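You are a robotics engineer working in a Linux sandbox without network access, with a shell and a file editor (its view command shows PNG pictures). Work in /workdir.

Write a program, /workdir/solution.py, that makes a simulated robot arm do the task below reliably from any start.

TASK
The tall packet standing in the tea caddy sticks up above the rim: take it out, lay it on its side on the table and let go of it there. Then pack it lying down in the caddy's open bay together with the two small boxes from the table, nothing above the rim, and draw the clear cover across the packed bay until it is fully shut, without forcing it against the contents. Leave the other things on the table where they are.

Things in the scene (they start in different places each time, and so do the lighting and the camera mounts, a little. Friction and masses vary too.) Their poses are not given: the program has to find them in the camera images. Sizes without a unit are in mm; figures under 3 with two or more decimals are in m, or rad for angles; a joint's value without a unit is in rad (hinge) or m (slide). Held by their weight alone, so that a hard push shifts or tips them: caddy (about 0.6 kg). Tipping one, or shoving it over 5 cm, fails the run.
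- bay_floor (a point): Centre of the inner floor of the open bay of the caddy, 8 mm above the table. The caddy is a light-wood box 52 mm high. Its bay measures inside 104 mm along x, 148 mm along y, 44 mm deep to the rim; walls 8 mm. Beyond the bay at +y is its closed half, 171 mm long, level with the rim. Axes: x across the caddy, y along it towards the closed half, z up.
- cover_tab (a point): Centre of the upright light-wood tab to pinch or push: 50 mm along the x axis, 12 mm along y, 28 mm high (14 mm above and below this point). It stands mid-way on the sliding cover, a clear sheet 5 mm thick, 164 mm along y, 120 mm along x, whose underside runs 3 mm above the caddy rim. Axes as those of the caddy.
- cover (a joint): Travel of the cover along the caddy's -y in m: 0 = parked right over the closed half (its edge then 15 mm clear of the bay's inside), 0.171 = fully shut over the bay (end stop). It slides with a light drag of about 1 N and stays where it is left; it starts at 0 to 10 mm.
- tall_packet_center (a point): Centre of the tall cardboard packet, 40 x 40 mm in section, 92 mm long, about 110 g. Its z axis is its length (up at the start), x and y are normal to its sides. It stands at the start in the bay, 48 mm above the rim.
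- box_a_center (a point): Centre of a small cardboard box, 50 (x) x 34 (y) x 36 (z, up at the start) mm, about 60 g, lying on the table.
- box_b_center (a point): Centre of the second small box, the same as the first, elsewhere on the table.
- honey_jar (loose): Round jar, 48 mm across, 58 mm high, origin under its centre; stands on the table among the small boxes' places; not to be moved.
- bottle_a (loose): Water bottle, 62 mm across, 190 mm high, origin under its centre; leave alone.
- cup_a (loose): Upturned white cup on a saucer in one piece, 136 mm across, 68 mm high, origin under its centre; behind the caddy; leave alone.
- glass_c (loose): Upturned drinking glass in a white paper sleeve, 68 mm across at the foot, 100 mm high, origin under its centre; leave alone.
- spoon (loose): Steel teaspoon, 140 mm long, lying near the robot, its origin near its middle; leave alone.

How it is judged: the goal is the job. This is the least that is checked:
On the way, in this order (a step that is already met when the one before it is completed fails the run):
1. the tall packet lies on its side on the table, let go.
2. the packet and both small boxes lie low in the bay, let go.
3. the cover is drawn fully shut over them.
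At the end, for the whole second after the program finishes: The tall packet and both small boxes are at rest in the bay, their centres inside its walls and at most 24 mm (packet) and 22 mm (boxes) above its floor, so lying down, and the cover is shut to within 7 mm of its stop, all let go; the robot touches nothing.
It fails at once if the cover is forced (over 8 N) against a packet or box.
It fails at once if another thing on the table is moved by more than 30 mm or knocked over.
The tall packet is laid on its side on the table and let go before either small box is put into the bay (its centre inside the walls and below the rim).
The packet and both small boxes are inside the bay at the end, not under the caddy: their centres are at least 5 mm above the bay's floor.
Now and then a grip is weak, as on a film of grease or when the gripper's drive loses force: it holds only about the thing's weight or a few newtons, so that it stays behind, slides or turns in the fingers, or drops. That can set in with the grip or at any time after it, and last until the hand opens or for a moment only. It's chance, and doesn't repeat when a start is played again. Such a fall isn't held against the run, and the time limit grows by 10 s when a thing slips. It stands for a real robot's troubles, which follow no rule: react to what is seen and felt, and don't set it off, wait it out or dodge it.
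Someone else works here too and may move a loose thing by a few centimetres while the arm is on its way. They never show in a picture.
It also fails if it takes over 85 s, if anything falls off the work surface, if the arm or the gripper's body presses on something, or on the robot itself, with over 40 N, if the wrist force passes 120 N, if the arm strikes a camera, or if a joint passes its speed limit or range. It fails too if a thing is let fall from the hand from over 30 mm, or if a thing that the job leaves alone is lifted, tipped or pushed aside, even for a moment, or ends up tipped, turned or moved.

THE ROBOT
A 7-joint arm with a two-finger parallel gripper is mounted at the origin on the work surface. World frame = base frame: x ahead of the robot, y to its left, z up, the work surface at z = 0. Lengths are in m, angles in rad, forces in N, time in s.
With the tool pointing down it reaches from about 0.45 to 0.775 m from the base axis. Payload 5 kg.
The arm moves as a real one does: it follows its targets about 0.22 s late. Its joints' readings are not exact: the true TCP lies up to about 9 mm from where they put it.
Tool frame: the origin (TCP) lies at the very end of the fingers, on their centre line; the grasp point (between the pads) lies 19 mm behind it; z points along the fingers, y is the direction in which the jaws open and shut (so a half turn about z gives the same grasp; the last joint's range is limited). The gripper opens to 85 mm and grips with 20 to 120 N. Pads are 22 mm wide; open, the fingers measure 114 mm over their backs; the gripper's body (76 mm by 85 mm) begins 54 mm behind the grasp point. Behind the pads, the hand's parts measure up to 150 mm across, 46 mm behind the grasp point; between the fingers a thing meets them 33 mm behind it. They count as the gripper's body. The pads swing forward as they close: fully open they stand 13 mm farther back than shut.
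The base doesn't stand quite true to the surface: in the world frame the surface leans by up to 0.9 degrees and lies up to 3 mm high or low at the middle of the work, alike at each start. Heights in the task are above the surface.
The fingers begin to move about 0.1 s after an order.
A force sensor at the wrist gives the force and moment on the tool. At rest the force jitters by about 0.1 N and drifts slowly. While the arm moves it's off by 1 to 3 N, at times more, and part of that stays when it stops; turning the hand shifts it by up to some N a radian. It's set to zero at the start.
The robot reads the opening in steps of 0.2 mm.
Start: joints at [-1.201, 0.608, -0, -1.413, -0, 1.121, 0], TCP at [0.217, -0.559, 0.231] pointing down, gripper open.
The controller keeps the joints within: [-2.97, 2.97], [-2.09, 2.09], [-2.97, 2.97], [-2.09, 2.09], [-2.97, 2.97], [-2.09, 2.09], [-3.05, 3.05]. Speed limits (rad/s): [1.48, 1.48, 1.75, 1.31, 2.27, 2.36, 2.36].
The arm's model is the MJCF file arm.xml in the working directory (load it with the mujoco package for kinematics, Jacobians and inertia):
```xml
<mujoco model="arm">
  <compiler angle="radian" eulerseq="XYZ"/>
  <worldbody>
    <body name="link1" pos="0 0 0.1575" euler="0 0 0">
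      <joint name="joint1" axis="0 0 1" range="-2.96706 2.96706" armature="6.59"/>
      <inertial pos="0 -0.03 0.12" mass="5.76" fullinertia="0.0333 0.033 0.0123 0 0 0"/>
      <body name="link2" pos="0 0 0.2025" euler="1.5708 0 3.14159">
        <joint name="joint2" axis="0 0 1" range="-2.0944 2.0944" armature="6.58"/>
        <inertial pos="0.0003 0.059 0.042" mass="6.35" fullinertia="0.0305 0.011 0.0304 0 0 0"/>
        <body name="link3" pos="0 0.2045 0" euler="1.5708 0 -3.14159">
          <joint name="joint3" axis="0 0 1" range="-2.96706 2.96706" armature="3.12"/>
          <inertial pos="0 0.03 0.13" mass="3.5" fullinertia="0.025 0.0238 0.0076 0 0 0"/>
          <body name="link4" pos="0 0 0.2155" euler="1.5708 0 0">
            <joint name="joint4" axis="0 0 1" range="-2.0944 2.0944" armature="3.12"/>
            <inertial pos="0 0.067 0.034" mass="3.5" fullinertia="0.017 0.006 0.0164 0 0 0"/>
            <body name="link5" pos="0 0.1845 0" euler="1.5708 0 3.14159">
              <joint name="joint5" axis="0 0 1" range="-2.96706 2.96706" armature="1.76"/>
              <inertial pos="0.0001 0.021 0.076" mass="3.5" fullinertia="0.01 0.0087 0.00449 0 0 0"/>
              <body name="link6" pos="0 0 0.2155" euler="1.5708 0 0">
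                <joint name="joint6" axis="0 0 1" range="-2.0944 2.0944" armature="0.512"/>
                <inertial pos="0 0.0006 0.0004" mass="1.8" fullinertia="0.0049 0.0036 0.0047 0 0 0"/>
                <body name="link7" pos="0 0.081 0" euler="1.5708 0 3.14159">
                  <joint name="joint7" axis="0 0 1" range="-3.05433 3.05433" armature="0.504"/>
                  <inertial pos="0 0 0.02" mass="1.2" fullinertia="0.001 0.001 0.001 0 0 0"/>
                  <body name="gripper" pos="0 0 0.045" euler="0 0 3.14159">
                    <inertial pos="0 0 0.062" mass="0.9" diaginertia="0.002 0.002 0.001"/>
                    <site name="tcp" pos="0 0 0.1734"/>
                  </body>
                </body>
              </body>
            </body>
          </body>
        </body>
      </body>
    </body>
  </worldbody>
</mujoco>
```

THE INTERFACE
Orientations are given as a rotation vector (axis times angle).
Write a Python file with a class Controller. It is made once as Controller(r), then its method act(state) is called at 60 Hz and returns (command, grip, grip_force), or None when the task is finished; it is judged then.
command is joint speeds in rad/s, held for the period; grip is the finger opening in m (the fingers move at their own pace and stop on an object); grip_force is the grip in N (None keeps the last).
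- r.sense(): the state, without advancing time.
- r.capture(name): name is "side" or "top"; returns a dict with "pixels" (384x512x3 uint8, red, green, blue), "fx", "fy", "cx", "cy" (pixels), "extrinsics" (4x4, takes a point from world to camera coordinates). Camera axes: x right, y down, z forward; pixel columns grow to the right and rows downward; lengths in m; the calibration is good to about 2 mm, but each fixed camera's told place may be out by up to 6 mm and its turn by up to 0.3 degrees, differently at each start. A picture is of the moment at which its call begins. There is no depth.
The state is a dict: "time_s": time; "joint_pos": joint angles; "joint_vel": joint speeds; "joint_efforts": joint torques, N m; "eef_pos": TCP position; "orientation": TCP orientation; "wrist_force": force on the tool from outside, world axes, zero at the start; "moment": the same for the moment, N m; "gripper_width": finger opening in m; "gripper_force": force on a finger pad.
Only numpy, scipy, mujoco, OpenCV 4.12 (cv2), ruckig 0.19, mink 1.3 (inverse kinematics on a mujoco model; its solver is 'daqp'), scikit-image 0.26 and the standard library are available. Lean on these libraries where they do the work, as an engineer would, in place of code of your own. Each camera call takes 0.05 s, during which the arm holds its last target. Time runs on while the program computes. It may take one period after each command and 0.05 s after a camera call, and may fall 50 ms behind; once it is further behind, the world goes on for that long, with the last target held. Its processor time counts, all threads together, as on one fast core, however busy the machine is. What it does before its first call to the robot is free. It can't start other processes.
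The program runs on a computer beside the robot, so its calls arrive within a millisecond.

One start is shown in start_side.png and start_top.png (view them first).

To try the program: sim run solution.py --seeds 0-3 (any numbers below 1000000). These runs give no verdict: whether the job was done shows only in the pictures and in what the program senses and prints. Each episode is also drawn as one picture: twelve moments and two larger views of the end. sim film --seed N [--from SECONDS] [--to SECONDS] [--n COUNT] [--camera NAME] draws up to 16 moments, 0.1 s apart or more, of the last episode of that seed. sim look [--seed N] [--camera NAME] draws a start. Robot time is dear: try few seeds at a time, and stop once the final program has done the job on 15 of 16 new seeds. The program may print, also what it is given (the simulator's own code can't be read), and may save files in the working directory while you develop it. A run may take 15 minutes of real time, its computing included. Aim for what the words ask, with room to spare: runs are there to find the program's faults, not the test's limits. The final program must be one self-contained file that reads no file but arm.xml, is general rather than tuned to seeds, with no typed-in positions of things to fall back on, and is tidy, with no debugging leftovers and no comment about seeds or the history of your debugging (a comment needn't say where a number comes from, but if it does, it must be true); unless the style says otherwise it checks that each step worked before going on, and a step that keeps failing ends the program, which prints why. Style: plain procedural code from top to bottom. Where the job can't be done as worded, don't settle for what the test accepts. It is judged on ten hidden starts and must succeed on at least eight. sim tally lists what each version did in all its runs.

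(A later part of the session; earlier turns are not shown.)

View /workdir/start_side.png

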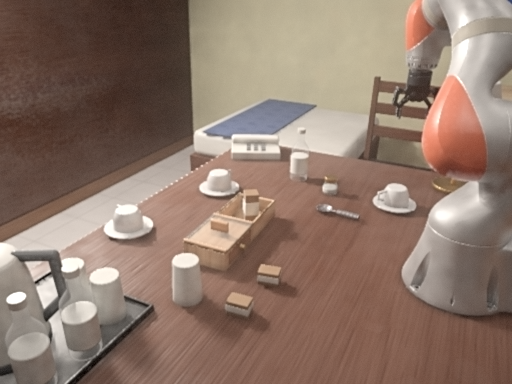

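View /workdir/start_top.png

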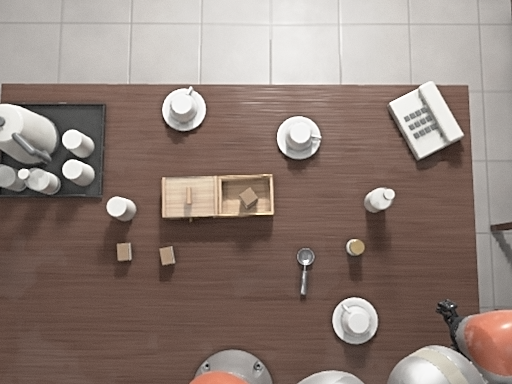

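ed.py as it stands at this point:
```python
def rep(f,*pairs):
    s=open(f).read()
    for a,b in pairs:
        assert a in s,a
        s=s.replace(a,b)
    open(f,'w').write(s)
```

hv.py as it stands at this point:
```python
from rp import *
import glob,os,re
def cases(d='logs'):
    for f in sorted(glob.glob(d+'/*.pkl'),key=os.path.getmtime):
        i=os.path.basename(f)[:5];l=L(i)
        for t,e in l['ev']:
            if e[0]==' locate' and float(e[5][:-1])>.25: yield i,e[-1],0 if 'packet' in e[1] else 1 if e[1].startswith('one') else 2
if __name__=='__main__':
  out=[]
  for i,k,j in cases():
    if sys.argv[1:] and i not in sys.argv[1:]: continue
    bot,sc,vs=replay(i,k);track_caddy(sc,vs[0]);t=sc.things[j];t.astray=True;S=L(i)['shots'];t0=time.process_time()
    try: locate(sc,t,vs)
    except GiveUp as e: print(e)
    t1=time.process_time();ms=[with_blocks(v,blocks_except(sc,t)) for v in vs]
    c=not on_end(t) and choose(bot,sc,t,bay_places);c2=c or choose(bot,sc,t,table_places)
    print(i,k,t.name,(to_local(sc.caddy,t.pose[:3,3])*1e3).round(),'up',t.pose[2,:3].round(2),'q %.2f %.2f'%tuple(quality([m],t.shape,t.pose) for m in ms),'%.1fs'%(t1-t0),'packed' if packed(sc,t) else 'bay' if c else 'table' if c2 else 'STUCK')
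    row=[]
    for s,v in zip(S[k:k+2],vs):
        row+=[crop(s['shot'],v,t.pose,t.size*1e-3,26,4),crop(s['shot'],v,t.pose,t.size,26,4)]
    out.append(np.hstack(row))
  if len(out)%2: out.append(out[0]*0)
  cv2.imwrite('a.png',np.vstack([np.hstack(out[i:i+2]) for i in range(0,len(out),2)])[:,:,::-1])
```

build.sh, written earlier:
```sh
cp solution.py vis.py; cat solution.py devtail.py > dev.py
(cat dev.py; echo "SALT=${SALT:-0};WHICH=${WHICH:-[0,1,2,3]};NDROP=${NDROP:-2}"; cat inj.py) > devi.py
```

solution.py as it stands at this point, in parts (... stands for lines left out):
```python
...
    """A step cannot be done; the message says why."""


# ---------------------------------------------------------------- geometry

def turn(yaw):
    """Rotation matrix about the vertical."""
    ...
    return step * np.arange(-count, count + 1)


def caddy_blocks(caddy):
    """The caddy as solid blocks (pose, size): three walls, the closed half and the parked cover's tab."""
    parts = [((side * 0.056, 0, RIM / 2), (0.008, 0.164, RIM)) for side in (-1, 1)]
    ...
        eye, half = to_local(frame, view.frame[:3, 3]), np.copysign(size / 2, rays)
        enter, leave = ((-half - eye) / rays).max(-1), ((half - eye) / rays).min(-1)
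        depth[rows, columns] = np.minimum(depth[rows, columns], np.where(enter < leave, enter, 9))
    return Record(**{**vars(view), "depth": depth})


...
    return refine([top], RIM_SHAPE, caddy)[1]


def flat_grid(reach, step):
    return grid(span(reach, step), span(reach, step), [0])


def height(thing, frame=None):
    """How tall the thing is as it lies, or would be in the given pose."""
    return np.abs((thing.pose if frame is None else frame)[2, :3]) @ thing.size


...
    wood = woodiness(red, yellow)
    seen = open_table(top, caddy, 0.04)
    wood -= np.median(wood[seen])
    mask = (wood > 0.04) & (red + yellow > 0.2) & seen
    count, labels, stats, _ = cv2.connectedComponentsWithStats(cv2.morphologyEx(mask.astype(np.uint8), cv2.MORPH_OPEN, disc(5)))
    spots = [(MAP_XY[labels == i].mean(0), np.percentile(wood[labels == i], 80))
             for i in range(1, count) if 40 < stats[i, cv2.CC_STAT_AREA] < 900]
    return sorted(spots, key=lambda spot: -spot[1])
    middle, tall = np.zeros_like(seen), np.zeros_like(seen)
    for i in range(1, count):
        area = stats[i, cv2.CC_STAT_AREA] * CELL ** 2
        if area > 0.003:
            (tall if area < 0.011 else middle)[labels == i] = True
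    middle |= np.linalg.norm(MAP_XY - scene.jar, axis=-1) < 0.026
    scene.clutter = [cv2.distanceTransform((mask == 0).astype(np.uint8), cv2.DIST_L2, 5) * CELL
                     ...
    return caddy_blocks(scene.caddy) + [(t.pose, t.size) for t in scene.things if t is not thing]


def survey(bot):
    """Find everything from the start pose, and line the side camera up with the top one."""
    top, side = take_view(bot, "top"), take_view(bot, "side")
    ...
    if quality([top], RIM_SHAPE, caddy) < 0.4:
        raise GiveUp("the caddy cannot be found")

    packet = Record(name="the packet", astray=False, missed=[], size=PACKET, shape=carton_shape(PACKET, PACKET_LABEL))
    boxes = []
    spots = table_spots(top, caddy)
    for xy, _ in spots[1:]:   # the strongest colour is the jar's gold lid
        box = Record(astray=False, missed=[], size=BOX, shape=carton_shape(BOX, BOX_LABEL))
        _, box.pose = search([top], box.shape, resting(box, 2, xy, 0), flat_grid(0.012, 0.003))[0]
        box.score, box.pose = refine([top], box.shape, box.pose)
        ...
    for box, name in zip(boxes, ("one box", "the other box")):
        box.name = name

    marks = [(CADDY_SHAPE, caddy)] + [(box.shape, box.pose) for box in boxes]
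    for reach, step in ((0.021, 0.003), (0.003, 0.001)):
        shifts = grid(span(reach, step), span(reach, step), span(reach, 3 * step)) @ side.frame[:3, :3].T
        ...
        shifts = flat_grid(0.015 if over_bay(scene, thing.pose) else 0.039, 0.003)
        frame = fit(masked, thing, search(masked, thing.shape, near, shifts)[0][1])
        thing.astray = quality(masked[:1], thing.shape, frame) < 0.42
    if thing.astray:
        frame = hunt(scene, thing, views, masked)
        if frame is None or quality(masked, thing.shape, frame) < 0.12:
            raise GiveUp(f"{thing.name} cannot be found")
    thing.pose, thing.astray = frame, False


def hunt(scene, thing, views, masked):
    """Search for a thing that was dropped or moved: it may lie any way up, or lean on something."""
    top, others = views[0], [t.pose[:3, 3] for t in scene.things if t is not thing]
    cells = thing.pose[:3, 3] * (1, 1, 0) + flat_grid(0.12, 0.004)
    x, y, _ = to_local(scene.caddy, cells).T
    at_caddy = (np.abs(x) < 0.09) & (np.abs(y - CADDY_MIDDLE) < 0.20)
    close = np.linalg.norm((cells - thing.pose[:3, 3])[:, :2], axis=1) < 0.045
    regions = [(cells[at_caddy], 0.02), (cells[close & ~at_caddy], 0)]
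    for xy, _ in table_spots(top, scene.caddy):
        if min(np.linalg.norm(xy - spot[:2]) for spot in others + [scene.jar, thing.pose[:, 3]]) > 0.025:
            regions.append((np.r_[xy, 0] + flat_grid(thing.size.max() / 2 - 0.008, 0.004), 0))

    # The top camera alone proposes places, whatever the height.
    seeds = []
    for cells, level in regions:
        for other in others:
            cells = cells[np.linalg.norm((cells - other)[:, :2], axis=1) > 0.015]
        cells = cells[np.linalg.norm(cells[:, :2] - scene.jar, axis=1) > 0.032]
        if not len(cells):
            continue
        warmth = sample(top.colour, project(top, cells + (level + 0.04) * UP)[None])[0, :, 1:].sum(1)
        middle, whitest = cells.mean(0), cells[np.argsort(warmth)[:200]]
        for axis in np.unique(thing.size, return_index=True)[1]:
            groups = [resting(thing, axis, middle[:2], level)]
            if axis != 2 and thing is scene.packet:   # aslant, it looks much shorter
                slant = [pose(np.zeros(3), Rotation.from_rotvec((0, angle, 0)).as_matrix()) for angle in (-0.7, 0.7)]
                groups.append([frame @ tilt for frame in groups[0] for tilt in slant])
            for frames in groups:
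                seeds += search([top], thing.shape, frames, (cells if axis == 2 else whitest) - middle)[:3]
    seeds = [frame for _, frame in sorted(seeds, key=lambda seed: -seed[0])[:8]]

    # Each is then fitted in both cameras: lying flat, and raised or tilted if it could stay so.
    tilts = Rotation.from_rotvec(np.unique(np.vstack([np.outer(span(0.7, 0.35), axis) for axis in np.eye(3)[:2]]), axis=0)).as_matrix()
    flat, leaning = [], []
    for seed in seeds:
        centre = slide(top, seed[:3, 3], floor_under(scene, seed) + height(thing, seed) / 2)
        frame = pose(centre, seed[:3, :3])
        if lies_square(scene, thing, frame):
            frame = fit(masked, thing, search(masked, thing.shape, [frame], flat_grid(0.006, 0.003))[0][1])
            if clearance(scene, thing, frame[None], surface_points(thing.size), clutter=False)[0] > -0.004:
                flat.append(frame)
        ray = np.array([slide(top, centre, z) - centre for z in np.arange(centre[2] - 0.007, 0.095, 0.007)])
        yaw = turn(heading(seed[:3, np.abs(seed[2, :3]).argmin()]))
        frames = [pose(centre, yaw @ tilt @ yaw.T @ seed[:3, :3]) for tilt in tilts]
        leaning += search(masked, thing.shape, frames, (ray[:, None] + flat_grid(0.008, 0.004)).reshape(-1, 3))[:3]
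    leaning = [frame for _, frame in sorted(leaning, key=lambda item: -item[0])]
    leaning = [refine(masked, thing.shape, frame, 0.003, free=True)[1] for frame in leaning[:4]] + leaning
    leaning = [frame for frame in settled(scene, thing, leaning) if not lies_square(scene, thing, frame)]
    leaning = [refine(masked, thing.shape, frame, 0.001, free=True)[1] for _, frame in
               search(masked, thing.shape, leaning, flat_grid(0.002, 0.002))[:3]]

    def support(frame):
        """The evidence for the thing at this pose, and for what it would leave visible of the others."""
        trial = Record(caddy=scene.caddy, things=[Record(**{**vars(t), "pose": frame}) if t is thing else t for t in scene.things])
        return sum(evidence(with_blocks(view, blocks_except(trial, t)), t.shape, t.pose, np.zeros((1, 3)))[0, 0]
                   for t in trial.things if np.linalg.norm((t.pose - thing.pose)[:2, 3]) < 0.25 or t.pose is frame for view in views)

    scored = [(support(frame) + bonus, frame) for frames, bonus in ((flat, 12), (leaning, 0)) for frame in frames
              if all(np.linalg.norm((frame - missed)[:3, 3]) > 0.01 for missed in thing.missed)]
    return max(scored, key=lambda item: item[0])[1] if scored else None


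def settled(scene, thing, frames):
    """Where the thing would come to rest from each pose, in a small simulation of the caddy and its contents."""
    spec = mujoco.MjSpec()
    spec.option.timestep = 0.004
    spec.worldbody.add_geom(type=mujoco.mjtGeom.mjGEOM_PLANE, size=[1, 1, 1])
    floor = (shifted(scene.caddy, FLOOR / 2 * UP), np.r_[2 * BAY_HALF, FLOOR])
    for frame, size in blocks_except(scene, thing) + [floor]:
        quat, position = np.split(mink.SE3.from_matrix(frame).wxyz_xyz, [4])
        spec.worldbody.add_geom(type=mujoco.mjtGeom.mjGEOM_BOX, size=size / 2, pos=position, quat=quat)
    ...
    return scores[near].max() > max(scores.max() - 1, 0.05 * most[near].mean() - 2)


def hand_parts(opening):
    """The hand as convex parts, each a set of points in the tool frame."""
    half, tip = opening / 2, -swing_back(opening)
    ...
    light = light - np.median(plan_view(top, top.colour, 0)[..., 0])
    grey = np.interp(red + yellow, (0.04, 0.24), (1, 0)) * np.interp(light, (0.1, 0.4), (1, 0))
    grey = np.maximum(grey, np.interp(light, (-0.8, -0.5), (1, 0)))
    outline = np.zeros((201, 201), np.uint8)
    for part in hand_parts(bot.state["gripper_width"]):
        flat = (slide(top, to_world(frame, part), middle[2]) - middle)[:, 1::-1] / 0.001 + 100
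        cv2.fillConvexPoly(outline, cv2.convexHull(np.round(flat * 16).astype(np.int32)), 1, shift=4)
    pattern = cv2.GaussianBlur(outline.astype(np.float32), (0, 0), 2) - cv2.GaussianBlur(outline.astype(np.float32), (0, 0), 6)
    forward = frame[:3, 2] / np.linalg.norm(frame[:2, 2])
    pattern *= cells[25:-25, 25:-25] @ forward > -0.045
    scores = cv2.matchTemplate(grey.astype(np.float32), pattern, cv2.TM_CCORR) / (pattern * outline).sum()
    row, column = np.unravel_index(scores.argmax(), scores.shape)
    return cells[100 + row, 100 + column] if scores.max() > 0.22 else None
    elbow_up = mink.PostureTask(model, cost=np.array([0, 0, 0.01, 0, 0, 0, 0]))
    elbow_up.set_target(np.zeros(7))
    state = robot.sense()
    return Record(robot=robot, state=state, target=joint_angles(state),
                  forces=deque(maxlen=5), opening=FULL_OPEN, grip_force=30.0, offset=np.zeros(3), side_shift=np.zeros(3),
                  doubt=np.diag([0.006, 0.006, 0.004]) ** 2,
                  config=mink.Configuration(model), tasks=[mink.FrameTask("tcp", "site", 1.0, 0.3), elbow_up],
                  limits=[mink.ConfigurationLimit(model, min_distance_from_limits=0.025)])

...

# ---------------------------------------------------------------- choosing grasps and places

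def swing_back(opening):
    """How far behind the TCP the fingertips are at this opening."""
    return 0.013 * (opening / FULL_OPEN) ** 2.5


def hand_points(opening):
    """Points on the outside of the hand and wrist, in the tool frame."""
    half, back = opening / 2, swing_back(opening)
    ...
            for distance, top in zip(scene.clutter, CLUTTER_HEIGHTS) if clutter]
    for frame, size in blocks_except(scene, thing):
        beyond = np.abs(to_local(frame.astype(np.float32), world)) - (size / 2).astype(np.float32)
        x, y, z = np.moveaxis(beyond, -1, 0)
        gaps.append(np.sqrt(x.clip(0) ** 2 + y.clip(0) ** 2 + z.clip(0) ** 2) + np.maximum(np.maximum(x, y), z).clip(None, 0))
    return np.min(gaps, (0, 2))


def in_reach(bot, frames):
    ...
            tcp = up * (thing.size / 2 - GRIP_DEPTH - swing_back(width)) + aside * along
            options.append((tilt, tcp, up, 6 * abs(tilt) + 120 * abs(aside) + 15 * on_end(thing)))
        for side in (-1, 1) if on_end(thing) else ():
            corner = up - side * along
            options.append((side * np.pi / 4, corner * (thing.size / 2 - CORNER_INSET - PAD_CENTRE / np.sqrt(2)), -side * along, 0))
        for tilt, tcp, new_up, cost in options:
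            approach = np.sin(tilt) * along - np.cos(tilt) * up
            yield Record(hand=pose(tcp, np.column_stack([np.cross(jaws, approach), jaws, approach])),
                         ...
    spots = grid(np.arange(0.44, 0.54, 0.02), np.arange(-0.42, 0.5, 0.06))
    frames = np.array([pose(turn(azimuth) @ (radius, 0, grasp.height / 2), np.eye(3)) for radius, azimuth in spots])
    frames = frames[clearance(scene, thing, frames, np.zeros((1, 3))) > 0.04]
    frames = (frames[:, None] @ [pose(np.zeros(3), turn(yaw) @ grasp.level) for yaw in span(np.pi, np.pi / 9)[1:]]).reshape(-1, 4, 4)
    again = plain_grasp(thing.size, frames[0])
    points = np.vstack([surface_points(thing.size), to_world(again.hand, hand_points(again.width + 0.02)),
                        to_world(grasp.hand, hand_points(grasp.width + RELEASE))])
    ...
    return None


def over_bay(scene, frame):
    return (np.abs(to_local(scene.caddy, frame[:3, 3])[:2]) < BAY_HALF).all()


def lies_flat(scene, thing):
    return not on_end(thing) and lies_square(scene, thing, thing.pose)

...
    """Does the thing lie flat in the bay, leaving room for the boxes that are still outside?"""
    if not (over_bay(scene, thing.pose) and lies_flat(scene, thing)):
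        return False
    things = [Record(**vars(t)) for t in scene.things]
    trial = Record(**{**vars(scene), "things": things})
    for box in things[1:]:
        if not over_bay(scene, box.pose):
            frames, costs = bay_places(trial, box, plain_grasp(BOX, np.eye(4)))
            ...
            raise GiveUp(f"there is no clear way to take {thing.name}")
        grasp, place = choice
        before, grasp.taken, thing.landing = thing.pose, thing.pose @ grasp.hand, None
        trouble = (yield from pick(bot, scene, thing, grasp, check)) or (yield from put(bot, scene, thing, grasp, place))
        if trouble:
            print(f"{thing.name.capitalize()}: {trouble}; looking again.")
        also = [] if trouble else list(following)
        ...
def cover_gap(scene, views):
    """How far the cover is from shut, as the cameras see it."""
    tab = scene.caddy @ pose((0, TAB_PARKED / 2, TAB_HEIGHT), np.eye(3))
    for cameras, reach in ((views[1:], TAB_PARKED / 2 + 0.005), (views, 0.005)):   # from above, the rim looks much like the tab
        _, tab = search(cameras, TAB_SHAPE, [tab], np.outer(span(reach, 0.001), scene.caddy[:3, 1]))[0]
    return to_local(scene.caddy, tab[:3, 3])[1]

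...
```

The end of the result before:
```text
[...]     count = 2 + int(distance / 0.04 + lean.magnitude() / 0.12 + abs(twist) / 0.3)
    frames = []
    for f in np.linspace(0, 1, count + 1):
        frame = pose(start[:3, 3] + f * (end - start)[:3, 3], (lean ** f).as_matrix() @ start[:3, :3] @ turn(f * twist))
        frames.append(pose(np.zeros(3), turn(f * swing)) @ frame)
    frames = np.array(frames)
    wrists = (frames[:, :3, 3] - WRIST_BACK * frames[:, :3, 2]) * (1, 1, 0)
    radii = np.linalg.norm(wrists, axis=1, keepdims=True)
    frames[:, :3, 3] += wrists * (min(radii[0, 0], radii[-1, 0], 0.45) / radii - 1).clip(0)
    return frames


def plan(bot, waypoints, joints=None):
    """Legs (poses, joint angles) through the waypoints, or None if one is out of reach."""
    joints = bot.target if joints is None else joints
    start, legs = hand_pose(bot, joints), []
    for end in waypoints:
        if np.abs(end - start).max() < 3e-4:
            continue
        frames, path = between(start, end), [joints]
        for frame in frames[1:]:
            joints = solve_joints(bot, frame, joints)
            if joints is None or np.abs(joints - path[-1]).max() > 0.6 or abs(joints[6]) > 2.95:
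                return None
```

```bash
cd /workdir; python - <<'E'
from ed import rep
f='solution.py'
s=open(f).read();a=s.index("def hunt(");b=s.index("def settled(")
s=s[:a]+'''def hunt(scene, thing, views, masked):
    """Search for a thing that was dropped: it may lie any way up, or lean on something."""
    flat, leaning = [], []
    angles = [(0, 0, 0)] + [angle * axis for angle in (-0.7, -0.35, 0.35, 0.7) for axis in np.eye(3)[:2]]
    tilts = Rotation.from_rotvec(angles).as_matrix()
    for guess in guesses_from_above(scene, thing, views[0]):
        centre = slide(views[0], guess[:3, 3], floor_under(scene, guess) + height(thing, guess) / 2)
        frame = pose(centre, guess[:3, :3])
        if lies_square(scene, thing, frame):
            frame = fit(masked, thing, search(masked, thing.shape, [frame], flat_grid(0.006, 0.003))[0][1])
            if clearance(scene, thing, frame[None], surface_points(thing.size), clutter=False)[0] > -0.004:
                flat.append(frame)
        ray = np.array([slide(views[0], centre, z) - centre for z in np.arange(centre[2] - 0.007, 0.095, 0.007)])
        yaw = turn(heading(guess[:3, np.abs(guess[2, :3]).argmin()]))
        frames = [pose(centre, yaw @ tilt @ yaw.T @ guess[:3, :3]) for tilt in tilts]
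        leaning += search(masked, thing.shape, frames, (ray[:, None] + flat_grid(0.008, 0.004)).reshape(-1, 3))[:3]

    # A raised or tilted pose counts only if the thing could stay so.
    leaning = [frame for _, frame in sorted(leaning, key=lambda item: -item[0])]
    leaning = [refine(masked, thing.shape, frame, 0.003, free=True)[1] for frame in leaning[:4]] + leaning
    leaning = [frame for frame in settled(scene, thing, leaning) if not lies_square(scene, thing, frame)]
    leaning = [refine(masked, thing.shape, frame, 0.001, free=True)[1]
               for _, frame in search(masked, thing.shape, leaning, flat_grid(0.002, 0.002))[:3]]

    scored = [(scene_evidence(scene, thing, frame, views) + bonus, frame)
              for frames, bonus in ((flat, 12), (leaning, 0)) for frame in frames
              if all(np.linalg.norm((frame - missed)[:3, 3]) > 0.01 for missed in thing.missed)]
    return max(scored, key=lambda item: item[0])[1] if scored else None


def guesses_from_above(scene, thing, top):
    """The poses for a lost thing that best suit the top camera, which cannot tell their height."""
    others = [t.pose[:3, 3] for t in scene.things if t is not thing]
    cells = thing.pose[:3, 3] * (1, 1, 0) + flat_grid(0.12, 0.004)
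    x, y, _ = to_local(scene.caddy, cells).T
    at_caddy = (np.abs(x) < 0.09) & (np.abs(y - CADDY_MIDDLE) < 0.20)
    close = np.linalg.norm((cells - thing.pose[:3, 3])[:, :2], axis=1) < 0.045
    regions = [(cells[at_caddy], 0.02), (cells[close & ~at_caddy], 0)]
    for xy, _ in table_spots(top, scene.caddy):
        if min(np.linalg.norm(xy - spot[:2]) for spot in others + [scene.jar, thing.pose[:, 3]]) > 0.025:
            regions.append((np.r_[xy, 0] + flat_grid(thing.size.max() / 2 - 0.008, 0.004), 0))

    found = []
    for cells, level in regions:
        for spot, radius in [(other, 0.015) for other in others] + [(scene.jar, 0.032)]:
            cells = cells[np.linalg.norm(cells[:, :2] - spot[:2], axis=1) > radius]
        if not len(cells):
            continue
        warmth = sample(top.colour, project(top, cells + (level + 0.04) * UP)[None])[0, :, 1:].sum(1)
        middle, whitest = cells.mean(0), cells[np.argsort(warmth)[:200]]
        for axis in np.unique(thing.size, return_index=True)[1]:
            label_up = axis != 2
            groups = [resting(thing, axis, middle[:2], level)]
            if label_up and thing is scene.packet:   # aslant, it looks much shorter
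                slants = Rotation.from_rotvec([(0, -0.7, 0), (0, 0.7, 0)]).as_matrix()
                groups.append([frame @ pose(np.zeros(3), slant) for frame in groups[0] for slant in slants])
            for frames in groups:
                found += search([top], thing.shape, frames, (whitest if label_up else cells) - middle)[:3]
    return [frame for _, frame in sorted(found, key=lambda item: -item[0])[:8]]


def scene_evidence(scene, thing, frame, views):
    """The evidence for the thing at this pose, and for what it would leave visible of the others."""
    trial = Record(caddy=scene.caddy, things=[changed(t, pose=frame) if t is thing else t for t in scene.things])
    return sum(evidence(with_blocks(view, blocks_except(trial, t)), t.shape, t.pose, np.zeros((1, 3)))[0, 0]
               for t in trial.things for view in views)


'''+s[b:]
fg='''def flat_grid(reach, step):
    return grid(span(reach, step), span(reach, step), [0])


'''
s=s.replace(fg,'').replace("def caddy_blocks(",fg+"def caddy_blocks(")
sb=s[s.index("def swing_back"):s.index("def hand_points")];s=s.replace(sb,'').replace("def hand_parts",sb+"def hand_parts")
ob=s[s.index("def over_bay"):s.index("def lies_flat")];s=s.replace(ob,'').replace("def caddy_blocks(",ob+"def caddy_blocks(")
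open(f,'w').write(s)
rep(f,("# ---------------------------------------------------------------- geometry\n",'''def changed(record, **fields):
    """A copy of the record with these fields replaced."""
    return Record(**{**vars(record), **fields})


# ---------------------------------------------------------------- geometry
'''),
('Record(**{**vars(view), "depth": depth})',"changed(view, depth=depth)"),
("""    things = [Record(**vars(t)) for t in scene.things]
    trial = Record(**{**vars(scene), "things": things})
    for box in things[1:]:""","""    trial = changed(scene, things=[changed(t) for t in scene.things])
    for box in trial.things[1:]:"""),
("def height(thing, frame=None):\n    \"\"\"How tall the thing is as it lies, or would be in the given pose.\"\"\"\n    return np.abs((thing.pose if frame is None else frame)[2, :3]) @ thing.size","def height(thing, frame):\n    \"\"\"How tall the thing is at this pose.\"\"\"\n    return np.abs(frame[2, :3]) @ thing.size"),
("""    mask = (wood > 0.04) & (red + yellow > 0.2) & seen
    count, labels, stats, _ = cv2.connectedComponentsWithStats(cv2.morphologyEx(mask.astype(np.uint8), cv2.MORPH_OPEN, disc(5)))
""","""    mask = ((wood > 0.04) & (red + yellow > 0.2) & seen).astype(np.uint8)
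    count, labels, stats, _ = cv2.connectedComponentsWithStats(cv2.morphologyEx(mask, cv2.MORPH_OPEN, disc(5)))
"""),
("    outline = np.zeros((201, 201), np.uint8)\n","    hand = np.zeros((201, 201), np.float32)\n"),("fillConvexPoly(outline,","fillConvexPoly(hand,"),
("cv2.GaussianBlur(outline.astype(np.float32), (0, 0), 2) - cv2.GaussianBlur(outline.astype(np.float32), (0, 0), 6)","cv2.GaussianBlur(hand, (0, 0), 2) - cv2.GaussianBlur(hand, (0, 0), 6)"),("(pattern * outline)","(pattern * hand)"),
("""    return Record(robot=robot, state=state, target=joint_angles(state),
                  forces=deque(maxlen=5), opening=FULL_OPEN, grip_force=30.0, offset=np.zeros(3), side_shift=np.zeros(3),
                  doubt=np.diag([0.006, 0.006, 0.004]) ** 2,
""","""    return Record(robot=robot, state=state, forces=deque(maxlen=5),
                  target=joint_angles(state), opening=FULL_OPEN, grip_force=30.0,
                  offset=np.zeros(3), doubt=np.diag([0.006, 0.006, 0.004]) ** 2,   # doubt is the offset's covariance
                  side_shift=np.zeros(3),
"""),
("""        x, y, z = np.moveaxis(beyond, -1, 0)
        gaps.append(np.sqrt(x.clip(0) ** 2 + y.clip(0) ** 2 + z.clip(0) ** 2) + np.maximum(np.maximum(x, y), z).clip(None, 0))
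""","""        x, y, z = np.moveaxis(beyond, -1, 0)
        inside = np.maximum(np.maximum(x, y), z).clip(None, 0)
        gaps.append(np.sqrt(x.clip(0) ** 2 + y.clip(0) ** 2 + z.clip(0) ** 2) + inside)
"""),
("""            corner = up - side * along
            options.append((side * np.pi / 4, corner * (thing.size / 2 - CORNER_INSET - PAD_CENTRE / np.sqrt(2)), -side * along, 0))
""","""            tcp = (up - side * along) * (thing.size / 2 - CORNER_INSET - PAD_CENTRE / np.sqrt(2))
            options.append((side * np.pi / 4, tcp, -side * along, 0))
"""),
("""    frames = (frames[:, None] @ [pose(np.zeros(3), turn(yaw) @ grasp.level) for yaw in span(np.pi, np.pi / 9)[1:]]).reshape(-1, 4, 4)
""","""    if not len(frames):
        raise GiveUp("there is no free place on the table")
    spins = [pose(np.zeros(3), turn(yaw) @ grasp.level) for yaw in span(np.pi, np.pi / 9)[1:]]
    frames = (frames[:, None] @ spins).reshape(-1, 4, 4)
"""),
("""        trouble = (yield from pick(bot, scene, thing, grasp, check)) or (yield from put(bot, scene, thing, grasp, place))
""","""        trouble = yield from pick(bot, scene, thing, grasp, check)
        if not trouble:
            trouble = yield from put(bot, scene, thing, grasp, place)
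"""),
("""    for cameras, reach in ((views[1:], TAB_PARKED / 2 + 0.005), (views, 0.005)):   # from above, the rim looks much like the tab
""","""    # The side camera alone at first, since from above the rim looks much like the tab.
    for cameras, reach in ((views[1:], TAB_PARKED / 2 + 0.005), (views, 0.005)):
"""),
("""    packet = Record(name="the packet", astray=False, missed=[], size=PACKET, shape=carton_shape(PACKET, PACKET_LABEL))
    boxes = []
""","""    packet, boxes = make_thing("the packet", PACKET, PACKET_LABEL), []
"""),("Record(astray=False, missed=[], size=BOX, shape=carton_shape(BOX, BOX_LABEL))","make_thing(\"a box\", BOX, BOX_LABEL)"),
("def survey(",'''def make_thing(name, size, label):
    """astray: its pose is only roughly known. missed: poses at which the fingers found nothing."""
    return Record(name=name, size=size, shape=carton_shape(size, label), astray=False, missed=[])


def survey('''),
("    marks = [(CADDY","    # The side camera's told place is off: shift it until it agrees about the caddy and the boxes.\n    marks = [(CADDY"),
("        if area > 0.003:\n","        if area > 0.003:   # wider than the spoon; wider still, it is a saucer rather than a glass or bottle\n"),
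("    if thing.astray:\n        frame = hunt","    if thing.astray:\n        frame = hunt"))
rep('devtail.py',("height(t)","height(t,p)"))
open('aim.py','w').write('''

_put=put;_I=Record(done=[])
def put(bot,scene,thing,grasp,place):
    if over_bay(scene,place) and thing.name not in _I.done:
        _I.done.append(thing.name);sg=1 if int(_L.id,16)%2 else -1
        d=(.009*sg,0,0) if thing is scene.packet else (0,(.013 if thing is scene.boxes[0] else -.014)*np.sign(to_local(scene.caddy,place[:3,3])[1]),0)
        _P('AIM',np.array(d)*1e3);place=shifted(place,scene.caddy[:3,:3]@d)
    return (yield from _put(bot,scene,thing,grasp,place))
''')
E
sh build.sh; awk 'length>120{print FNR": "length}' solution.py; cat dev.py aim.py > deva.py; export OMP_NUM_THREADS=1 OPENBLAS_NUM_THREADS=1; python hv.py | awk '{print $NF}' | sort | uniq -c; sim run deva.py --seeds 40-42 > out.txt; grep -v "choose\|survey\|drawn\|pick None" out.txt | cut -c1-170
```

```text
     13 bay
      9 packed
      2 table
seed 40: ran (99.75 s, 5.1 s of it while the program computed)
  peaks (forces smoothed over 0.04 s; joint_speed as a share of its limit): {'wrist_N': 65.01, 'joint_speed': 0.7}
  printed:
    3.1  learn miss [-10.  -7.] -> [8.5 6.  0. ] sd [2.4 2.4 4.1]
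    12.9   felt v=0.008 left [ 0.  -0.  11.8] peak 13 M [-344.2  178.8  -30.2] 2.4s
    14.0  locate the packet w[459. -27.  20.] c[-147.5  -12.7] up0 yaw-90 h40 d [0.  0.9] q 0.67 0.31 0.12s shot 4
    14.0  learn miss [0.  0.9 2.2] -> [ 8.2  4.7 -0.7] sd [1.4 1.3 1.2]
    18.7 AIM [9. 0. 0.]
    24.0   felt v=0.008 left [-0.1  0.  15.7] peak 14 M [-10.9 -41.1  -8.2] 1.2s
    26.4  locate the packet w[608. -64.  28.] c[ 5.6 -0.2] up0 yaw0 h40 d [-3.3  0.9] q 0.66 0.38 0.07s shot 7
    26.4  locate one box w[382. 352.  18.] c[-341.7  321.4] up2 yaw-48 h36 d [0.  0.3] q 0.67 0.57 0.10s shot 7
    26.4  learn miss [-3.2  0.9 -1.7] -> [ 9.7  4.8 -0.7] sd [1.2 1.2 1.4]
    31.2 AIM [ 0. 13.  0.]
    One box: it slipped out of the fingers; looking again.
    33.5  locate one box w[383. 348.  18.] c[-339.2  318.6] up2 yaw-47 h36 d [ 1.8 -3.2] q 0.68 0.59 0.86s shot 10
    One box: it slipped out of the fingers; looking again.
    40.8  locate one box w[378. 343.  18.] c[-342.   311.9] up2 yaw-45 h36 d [-4.6 -5.3] q 0.65 0.62 0.89s shot 13
    51.4   felt v=0.008 left [-0.1  0.  15. ] peak 22 M [  0.6 202.5   3.1] 1.4s
    54.1  locate the packet w[608. -64.  28.] c[ 5.8 -0.1] up0 yaw0 h40 d [0.2 0. ] q 0.70 -0.07 0.04s shot 16
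    54.1  locate one box w[618. -15.  26.] c[-0.6 48.8] up2 yaw-1 h36 d [-0.3  0.9] q 0.73 0.50 0.03s shot 16
    54.1  locate the other box w[410. 147.  18.] c[-249.3  136. ] up2 yaw-12 h36 d [0.3 0. ] q 0.71 0.46 0.08s shot 16
    54.1  learn miss [-0.2  0.9 -1. ] -> [10.   4.6 -0.8] sd [1.1 1.3 1.6]
    58.5 AIM [ 0. 14.  0.]
    61.7   felt v=0.055 left [ 0.  -0.  32.3] peak 45 M [-1675.8  1280.3    31.6] 1.0s
    63.6   felt v=0.055 left [ 0.   0.  30.4] peak 53 M [-1265.    845.6     2.4] 1.1s
    65.5   felt v=0.055 left [ 0.  -0.  28.6] peak 64 M [-1056.4  1724.2    49.7] 1.1s
    67.5   felt v=0.055 left [ 0.   0.  27.7] peak 82 M [-112.6   -8.6  -17.7] 1.1s
    73.0   felt v=0.008 left [ 0.  -0.  10.2] peak 16 M [49.8 10.8 -5. ] 2.0s
    The other box: it would not go into the bay; looking again.
    75.2  CADDY MOVED [2.1 0.6]
    75.2  locate the other box w[ 506. -187.   18.] c[ -55.  -150.1] up2 yaw-0 h36 d [0.7 3.5] q 0.71 0.39 0.06s shot 19
    75.2  learn miss [0.7 3.5 3.8] -> [10.3  4.3 -0.8] sd [1.2 1.4 1.7]
    84.2   felt v=0.008 left [ 0.   0.  15.3] peak 24 M [ 55.1 285.4  -2.3] 1.4s
    86.5  locate the packet w[610. -63.  28.] c[5.4 0.1] up0 yaw-1 h40 d [-0.3  0.3] q 0.70 0.37 0.05s shot 22
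    86.5  locate one box w[619. -15.  26.] c[-0.9 48.3] up2 yaw1 h36 d [-0.4 -0.3] q 0.73 0.52 0.03s shot 22
    86.5  locate the other box w[ 591. -107.   26.] c[  0.8 -48.2] up2 yaw1 h36 d [ 0.7 -0.4] q 0.75 0.41 0.03s shot 22
    86.5  learn miss [ 0.7 -0.4 -1.3] -> [10.1  4.4 -0.8] sd [1.2 1.6 1.9]
    96.0   NO TOUCH
    98.2  gap -3.5
    Done: the caddy is packed and its cover is shut.
seed 41: stopped at 85.00 s: out of time (85.0 s, 1.93 s of it while the program computed)
  peaks (forces smoothed over 0.04 s; joint_speed as a share of its limit): {'wrist_N': 41.81, 'joint_speed': 0.7}; upsets: ['box_a was moved 15 mm at 7.4 s']
  printed:
    3.1  learn miss [-5.  8.] -> [ 4.3 -6.8  0. ] sd [2.4 2.4 4.1]
    12.7   felt v=0.008 left [ 0.   0.  13.3] peak 16 M [-428.9  -45.    -7.3] 2.2s
    13.8  locate the packet w[475. -58.  20.] c[-148.1  -10.6] up1 yaw88 h40 d [-2.  -0.8] q 0.72 0.30 0.16s shot 4
    13.8  learn miss [-2.  -0.8  0.7] -> [ 5.7 -6.6 -0.6] sd [1.5 1.2 1.2]
    18.4 AIM [9. 0. 0.]
    21.6   felt v=0.055 left [-0.   0.  38.4] peak 14 M [-31.7 292.6   2.2] 0.9s
    23.4   felt v=0.055 left [-0.  -0.  35.6] peak 14 M [ 28.  597.8  13.1] 1.0s
    25.2   felt v=0.055 left [-0.1  0.  32.9] peak 16 M [141.8 596.2  38. ] 1.0s
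    27.1   felt v=0.055 left [-0.1  0.  30.2] peak 17 M [170.8 663.9  48.4] 1.1s
    30.8   felt v=0.055 left [0.  0.  1.2] peak 13 M [ 169.9 -285.2  -21.2] 1.0s
    31.4   felt v=0.018 left [ 0.5 -0.   7.7] peak 17 M [ 171.4 -723.6   18.3] 0.6s
    The packet: it would not go into the bay; looking again.
    33.6  CADDY MOVED [ 8.7 -1.1]
    33.6  locate the packet w[485. -29.  20.] c[-144.7   24.4] up1 yaw7 h40 d [ 5.7 -0.1] q 0.73 0.33 0.17s shot 7
    42.5   felt v=0.008 left [-0.1 -0.  15.4] peak 22 M [-89.1 223.3  11.8] 1.2s
    44.9  locate the packet w[631. -44.  28.] c[ 0.4 -1.1] up1 yaw-0 h40 d [ 0.5 -1.1] q 0.60 0.32 0.04s shot 10
    44.9  locate one box w[421. 329.  18.] c[-183.3  386.2] up2 yaw82 h36 d [0.4 0.3] q 0.73 0.34 0.07s shot 10
    44.9  learn miss [ 0.6 -1.1 -1.4] -> [ 5.7 -6.2 -0.6] sd [1.6 1.2 1.4]
    49.5 AIM [ 0. 13.  0.]
    53.0   felt v=0.055 left [-0.   0.  37.1] peak 43 M [-344.7  -33.7  -15.5] 0.9s
    54.8   felt v=0.055 left [-0.  -0.  35.3] peak 52 M [-948.2  148.4  -31.9] 1.0s
    56.5   felt v=0.055 left [ 0.   0.  40.8] peak 33 M [ 79.9 389.8  28.2] 0.9s
    58.1   felt v=0.055 left [ 0. -0. 38.] peak 30 M [127.  371.7  41.8] 0.9s
    63.5   felt v=0.008 left [ 0.  -0.  11.7] peak 19 M [ 48.4 110.5 -12.8] 1.8s
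    One box: it would not go into the bay; looking again.
    65.7  locate one box w[481.  34.  18.] c[-144.2   87.3] up2 yaw-4 h36 d [1.8 5.1] q 0.63 0.32 0.08s shot 13
    65.7  learn miss [1.8 5.1 2.3] -> [ 3.6 -7.4 -0.7] sd [1.2 1.2 1.6]
    74.6   felt v=0.008 left [-0.1  0.  15.3] peak 24 M [-12.  581.3  -5.1] 1.3s
    77.4  locate the packet w[632. -43.  28.] c[0.8 0. ] up1 yaw-2 h40 d [0.3 1.2] q 0.63 0.16 0.08s shot 16
    77.4  locate one box w[627.   6.  26.] c[-0.9 49.7] up2 yaw1 h36 d [-1.   1.6] q 0.61 0.49 0.03s shot 16
    77.4  locate the other box w[406. 171.  18.] c[-209.4  229. ] up2 yaw60 h36 d [  1.5 -15. ] q 0.77 0.34 0.07s shot 16
    77.4  learn miss [-0.9  1.6 -1.3] -> [ 4.  -7.4 -0.7] sd [1.2 1.4 1.7]
    82.1 AIM [ 0. 14.  0.]
seed 42: stopped at 105.01 s: out of time (105.01 s, 2.48 s of it while the program computed)
  peaks (forces smoothed over 0.04 s; joint_speed as a share of its limit): {'wrist_N': 53.63, 'joint_speed': 0.7}
  printed:
    3.0  learn miss [ 5. -2.] -> [-4.3  1.7  0. ] sd [2.4 2.4 4.1]
    12.9   felt v=0.008 left [-0.   0.  13.1] peak 15 M [-328.2  -56.8  -26.4] 2.2s
    14.0  locate the packet w[475. -59.  20.] c[-145.   29.] up1 yaw-69 h40 d [-1.9 -1.6] q 0.66 0.12 0.09s shot 4
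    14.0  learn miss [-1.9 -1.6  0.9] -> [-2.7  2.3 -0.7] sd [1.4 1.3 1.2]
    18.8 AIM [-9.  0.  0.]
    21.8   felt v=0.055 left [ 0.   0.  36.6] peak 12 M [   0.3 -309.6  -11.5] 0.9s
    23.6   felt v=0.055 left [-0.   0.  33.8] peak 13 M [  93.6 -261.2  -28.1] 1.0s
    25.5   felt v=0.055 left [ 0.  -0.  31.1] peak 15 M [ 147.6 -245.8  -25.1] 1.1s
    27.4   felt v=0.055 left [-0.   0.  29.3] peak 15 M [  41.1 -101.9   -8.6] 1.1s
    30.9   felt v=0.055 left [-0.1  0.   1. ] peak 14 M [ 49.8 301.8   5.9] 1.0s
    31.5   felt v=0.018 left [-0.   0.1  7.9] peak 20 M [219.  716.5   4.1] 0.6s
    The packet: it would not go into the bay; looking again.
    33.7  CADDY MOVED [-7.2 -0.9]
    33.7  locate the packet w[465. -86.  20.] c[-146.4   -1.3] up1 yaw-6 h40 d [-6.8  0.4] q 0.66 0.35 0.14s shot 7
    42.6   felt v=0.008 left [-0.1  0.  15.5] peak 24 M [ 31.9 270.3  -9.6] 1.2s
    44.9  locate the packet w[612. -93.  28.] c[-0. -1.] up1 yaw0 h40 d [-0.1 -1. ] q 0.63 0.26 0.04s shot 10
    44.9  locate one box w[410. 321.  18.] c[-224.8  401.8] up2 yaw-44 h36 d [-0.1  0. ] q 0.54 0.46 0.07s shot 10
    44.9  learn miss [-0.  -1.  -1.5] -> [-2.6  2.8 -0.7] sd [1.6 1.2 1.4]
    49.6 AIM [ 0. 13.  0.]
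    53.2   felt v=0.055 left [ 0.  -0.  36.3] peak 40 M [-1304.1  1016.8    12.4] 0.9s
    55.0   felt v=0.055 left [-0.  -0.  34.4] peak 49 M [-334.3   11.6  -32. ] 1.0s
    56.7   felt v=0.055 left [ 0.   0.  39.9] peak 35 M [-32.7 237.6  17. ] 0.9s
    58.4   felt v=0.055 left [ 0.  -0.  37.2] peak 36 M [238.6 624.9  31.2] 0.9s
    63.9   felt v=0.008 left [-0.   0.  11.4] peak 17 M [14.2 32.7 15.3] 1.8s
    One box: it would not go into the bay; looking again.
    66.0  locate one box w[460. -23.  18.] c[-155.7   60.8] up2 yaw6 h36 d [0.4 4.5] q 0.50 0.33 0.09s shot 13
    66.0  learn miss [0.4 4.5 2.6] -> [-1.5  2.1 -0.7] sd [1.2 1.4 1.6]
    74.2   felt v=0.008 left [-0.  -0.  22.1] peak 5 M [-66.7 101.1   3.6] 0.4s
    76.5  locate the packet w[612. -93.  28.] c[ 0.1 -0.7] up1 yaw-2 h40 d [0.2 0.3] q 0.64 0.42 0.04s shot 16
    76.5  locate one box w[616. -44.  26.] c[ 1.6 48.4] up2 yaw2 h36 d [1.6 0.3] q 0.64 0.43 0.05s shot 16
    76.5  locate the other box w[ 410. -346.   18.] c[-187.6 -264. ] up2 yaw76 h36 d [-0.3 -0.2] q 0.54 0.18 0.07s shot 16
    76.5  learn miss [ 1.6  0.3 -8.1] -> [-1.5  2.1 -0.7] sd [1.2 1.4 1.6]
    82.0 AIM [ 0. 14.  0.]
    85.3   felt v=0.055 left [-0.  -0.  39.6] peak 40 M [-1549.7   526.9    30.7] 0.9s
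    87.0   felt v=0.055 left [ 0.   0.  37.7] peak 51 M [-1516.1   404.9    -4. ] 0.9s
    88.7   felt v=0.055 left [ 0. -0. 36.] peak 57 M [-1647.4  1964.8    54. ] 0.9s
    90.4   felt v=0.055 left [-0.  0. 35.] peak 77 M [-173.5    2.8   -1.9] 1.0s
    95.2   felt v=0.008 left [ 0.   0.  16.7] peak 23 M [261.6 150.9   0.9] 1.2s
    The other box: it would not go into the bay; looking again.
    97.5  CADDY MOVED [2.1 1.6]
    97.5  locate the other box w[453. -81.  18.] c[-160.9    1.8] up2 yaw4 h36 d [0.6 0.9] q 0.59 0.31 0.06s shot 19
    97.5  learn miss [ 0.6  0.9 -2.7] -> [-1.9  1.9 -0.7] sd [1.1 1.4 1.7]
3 run
```

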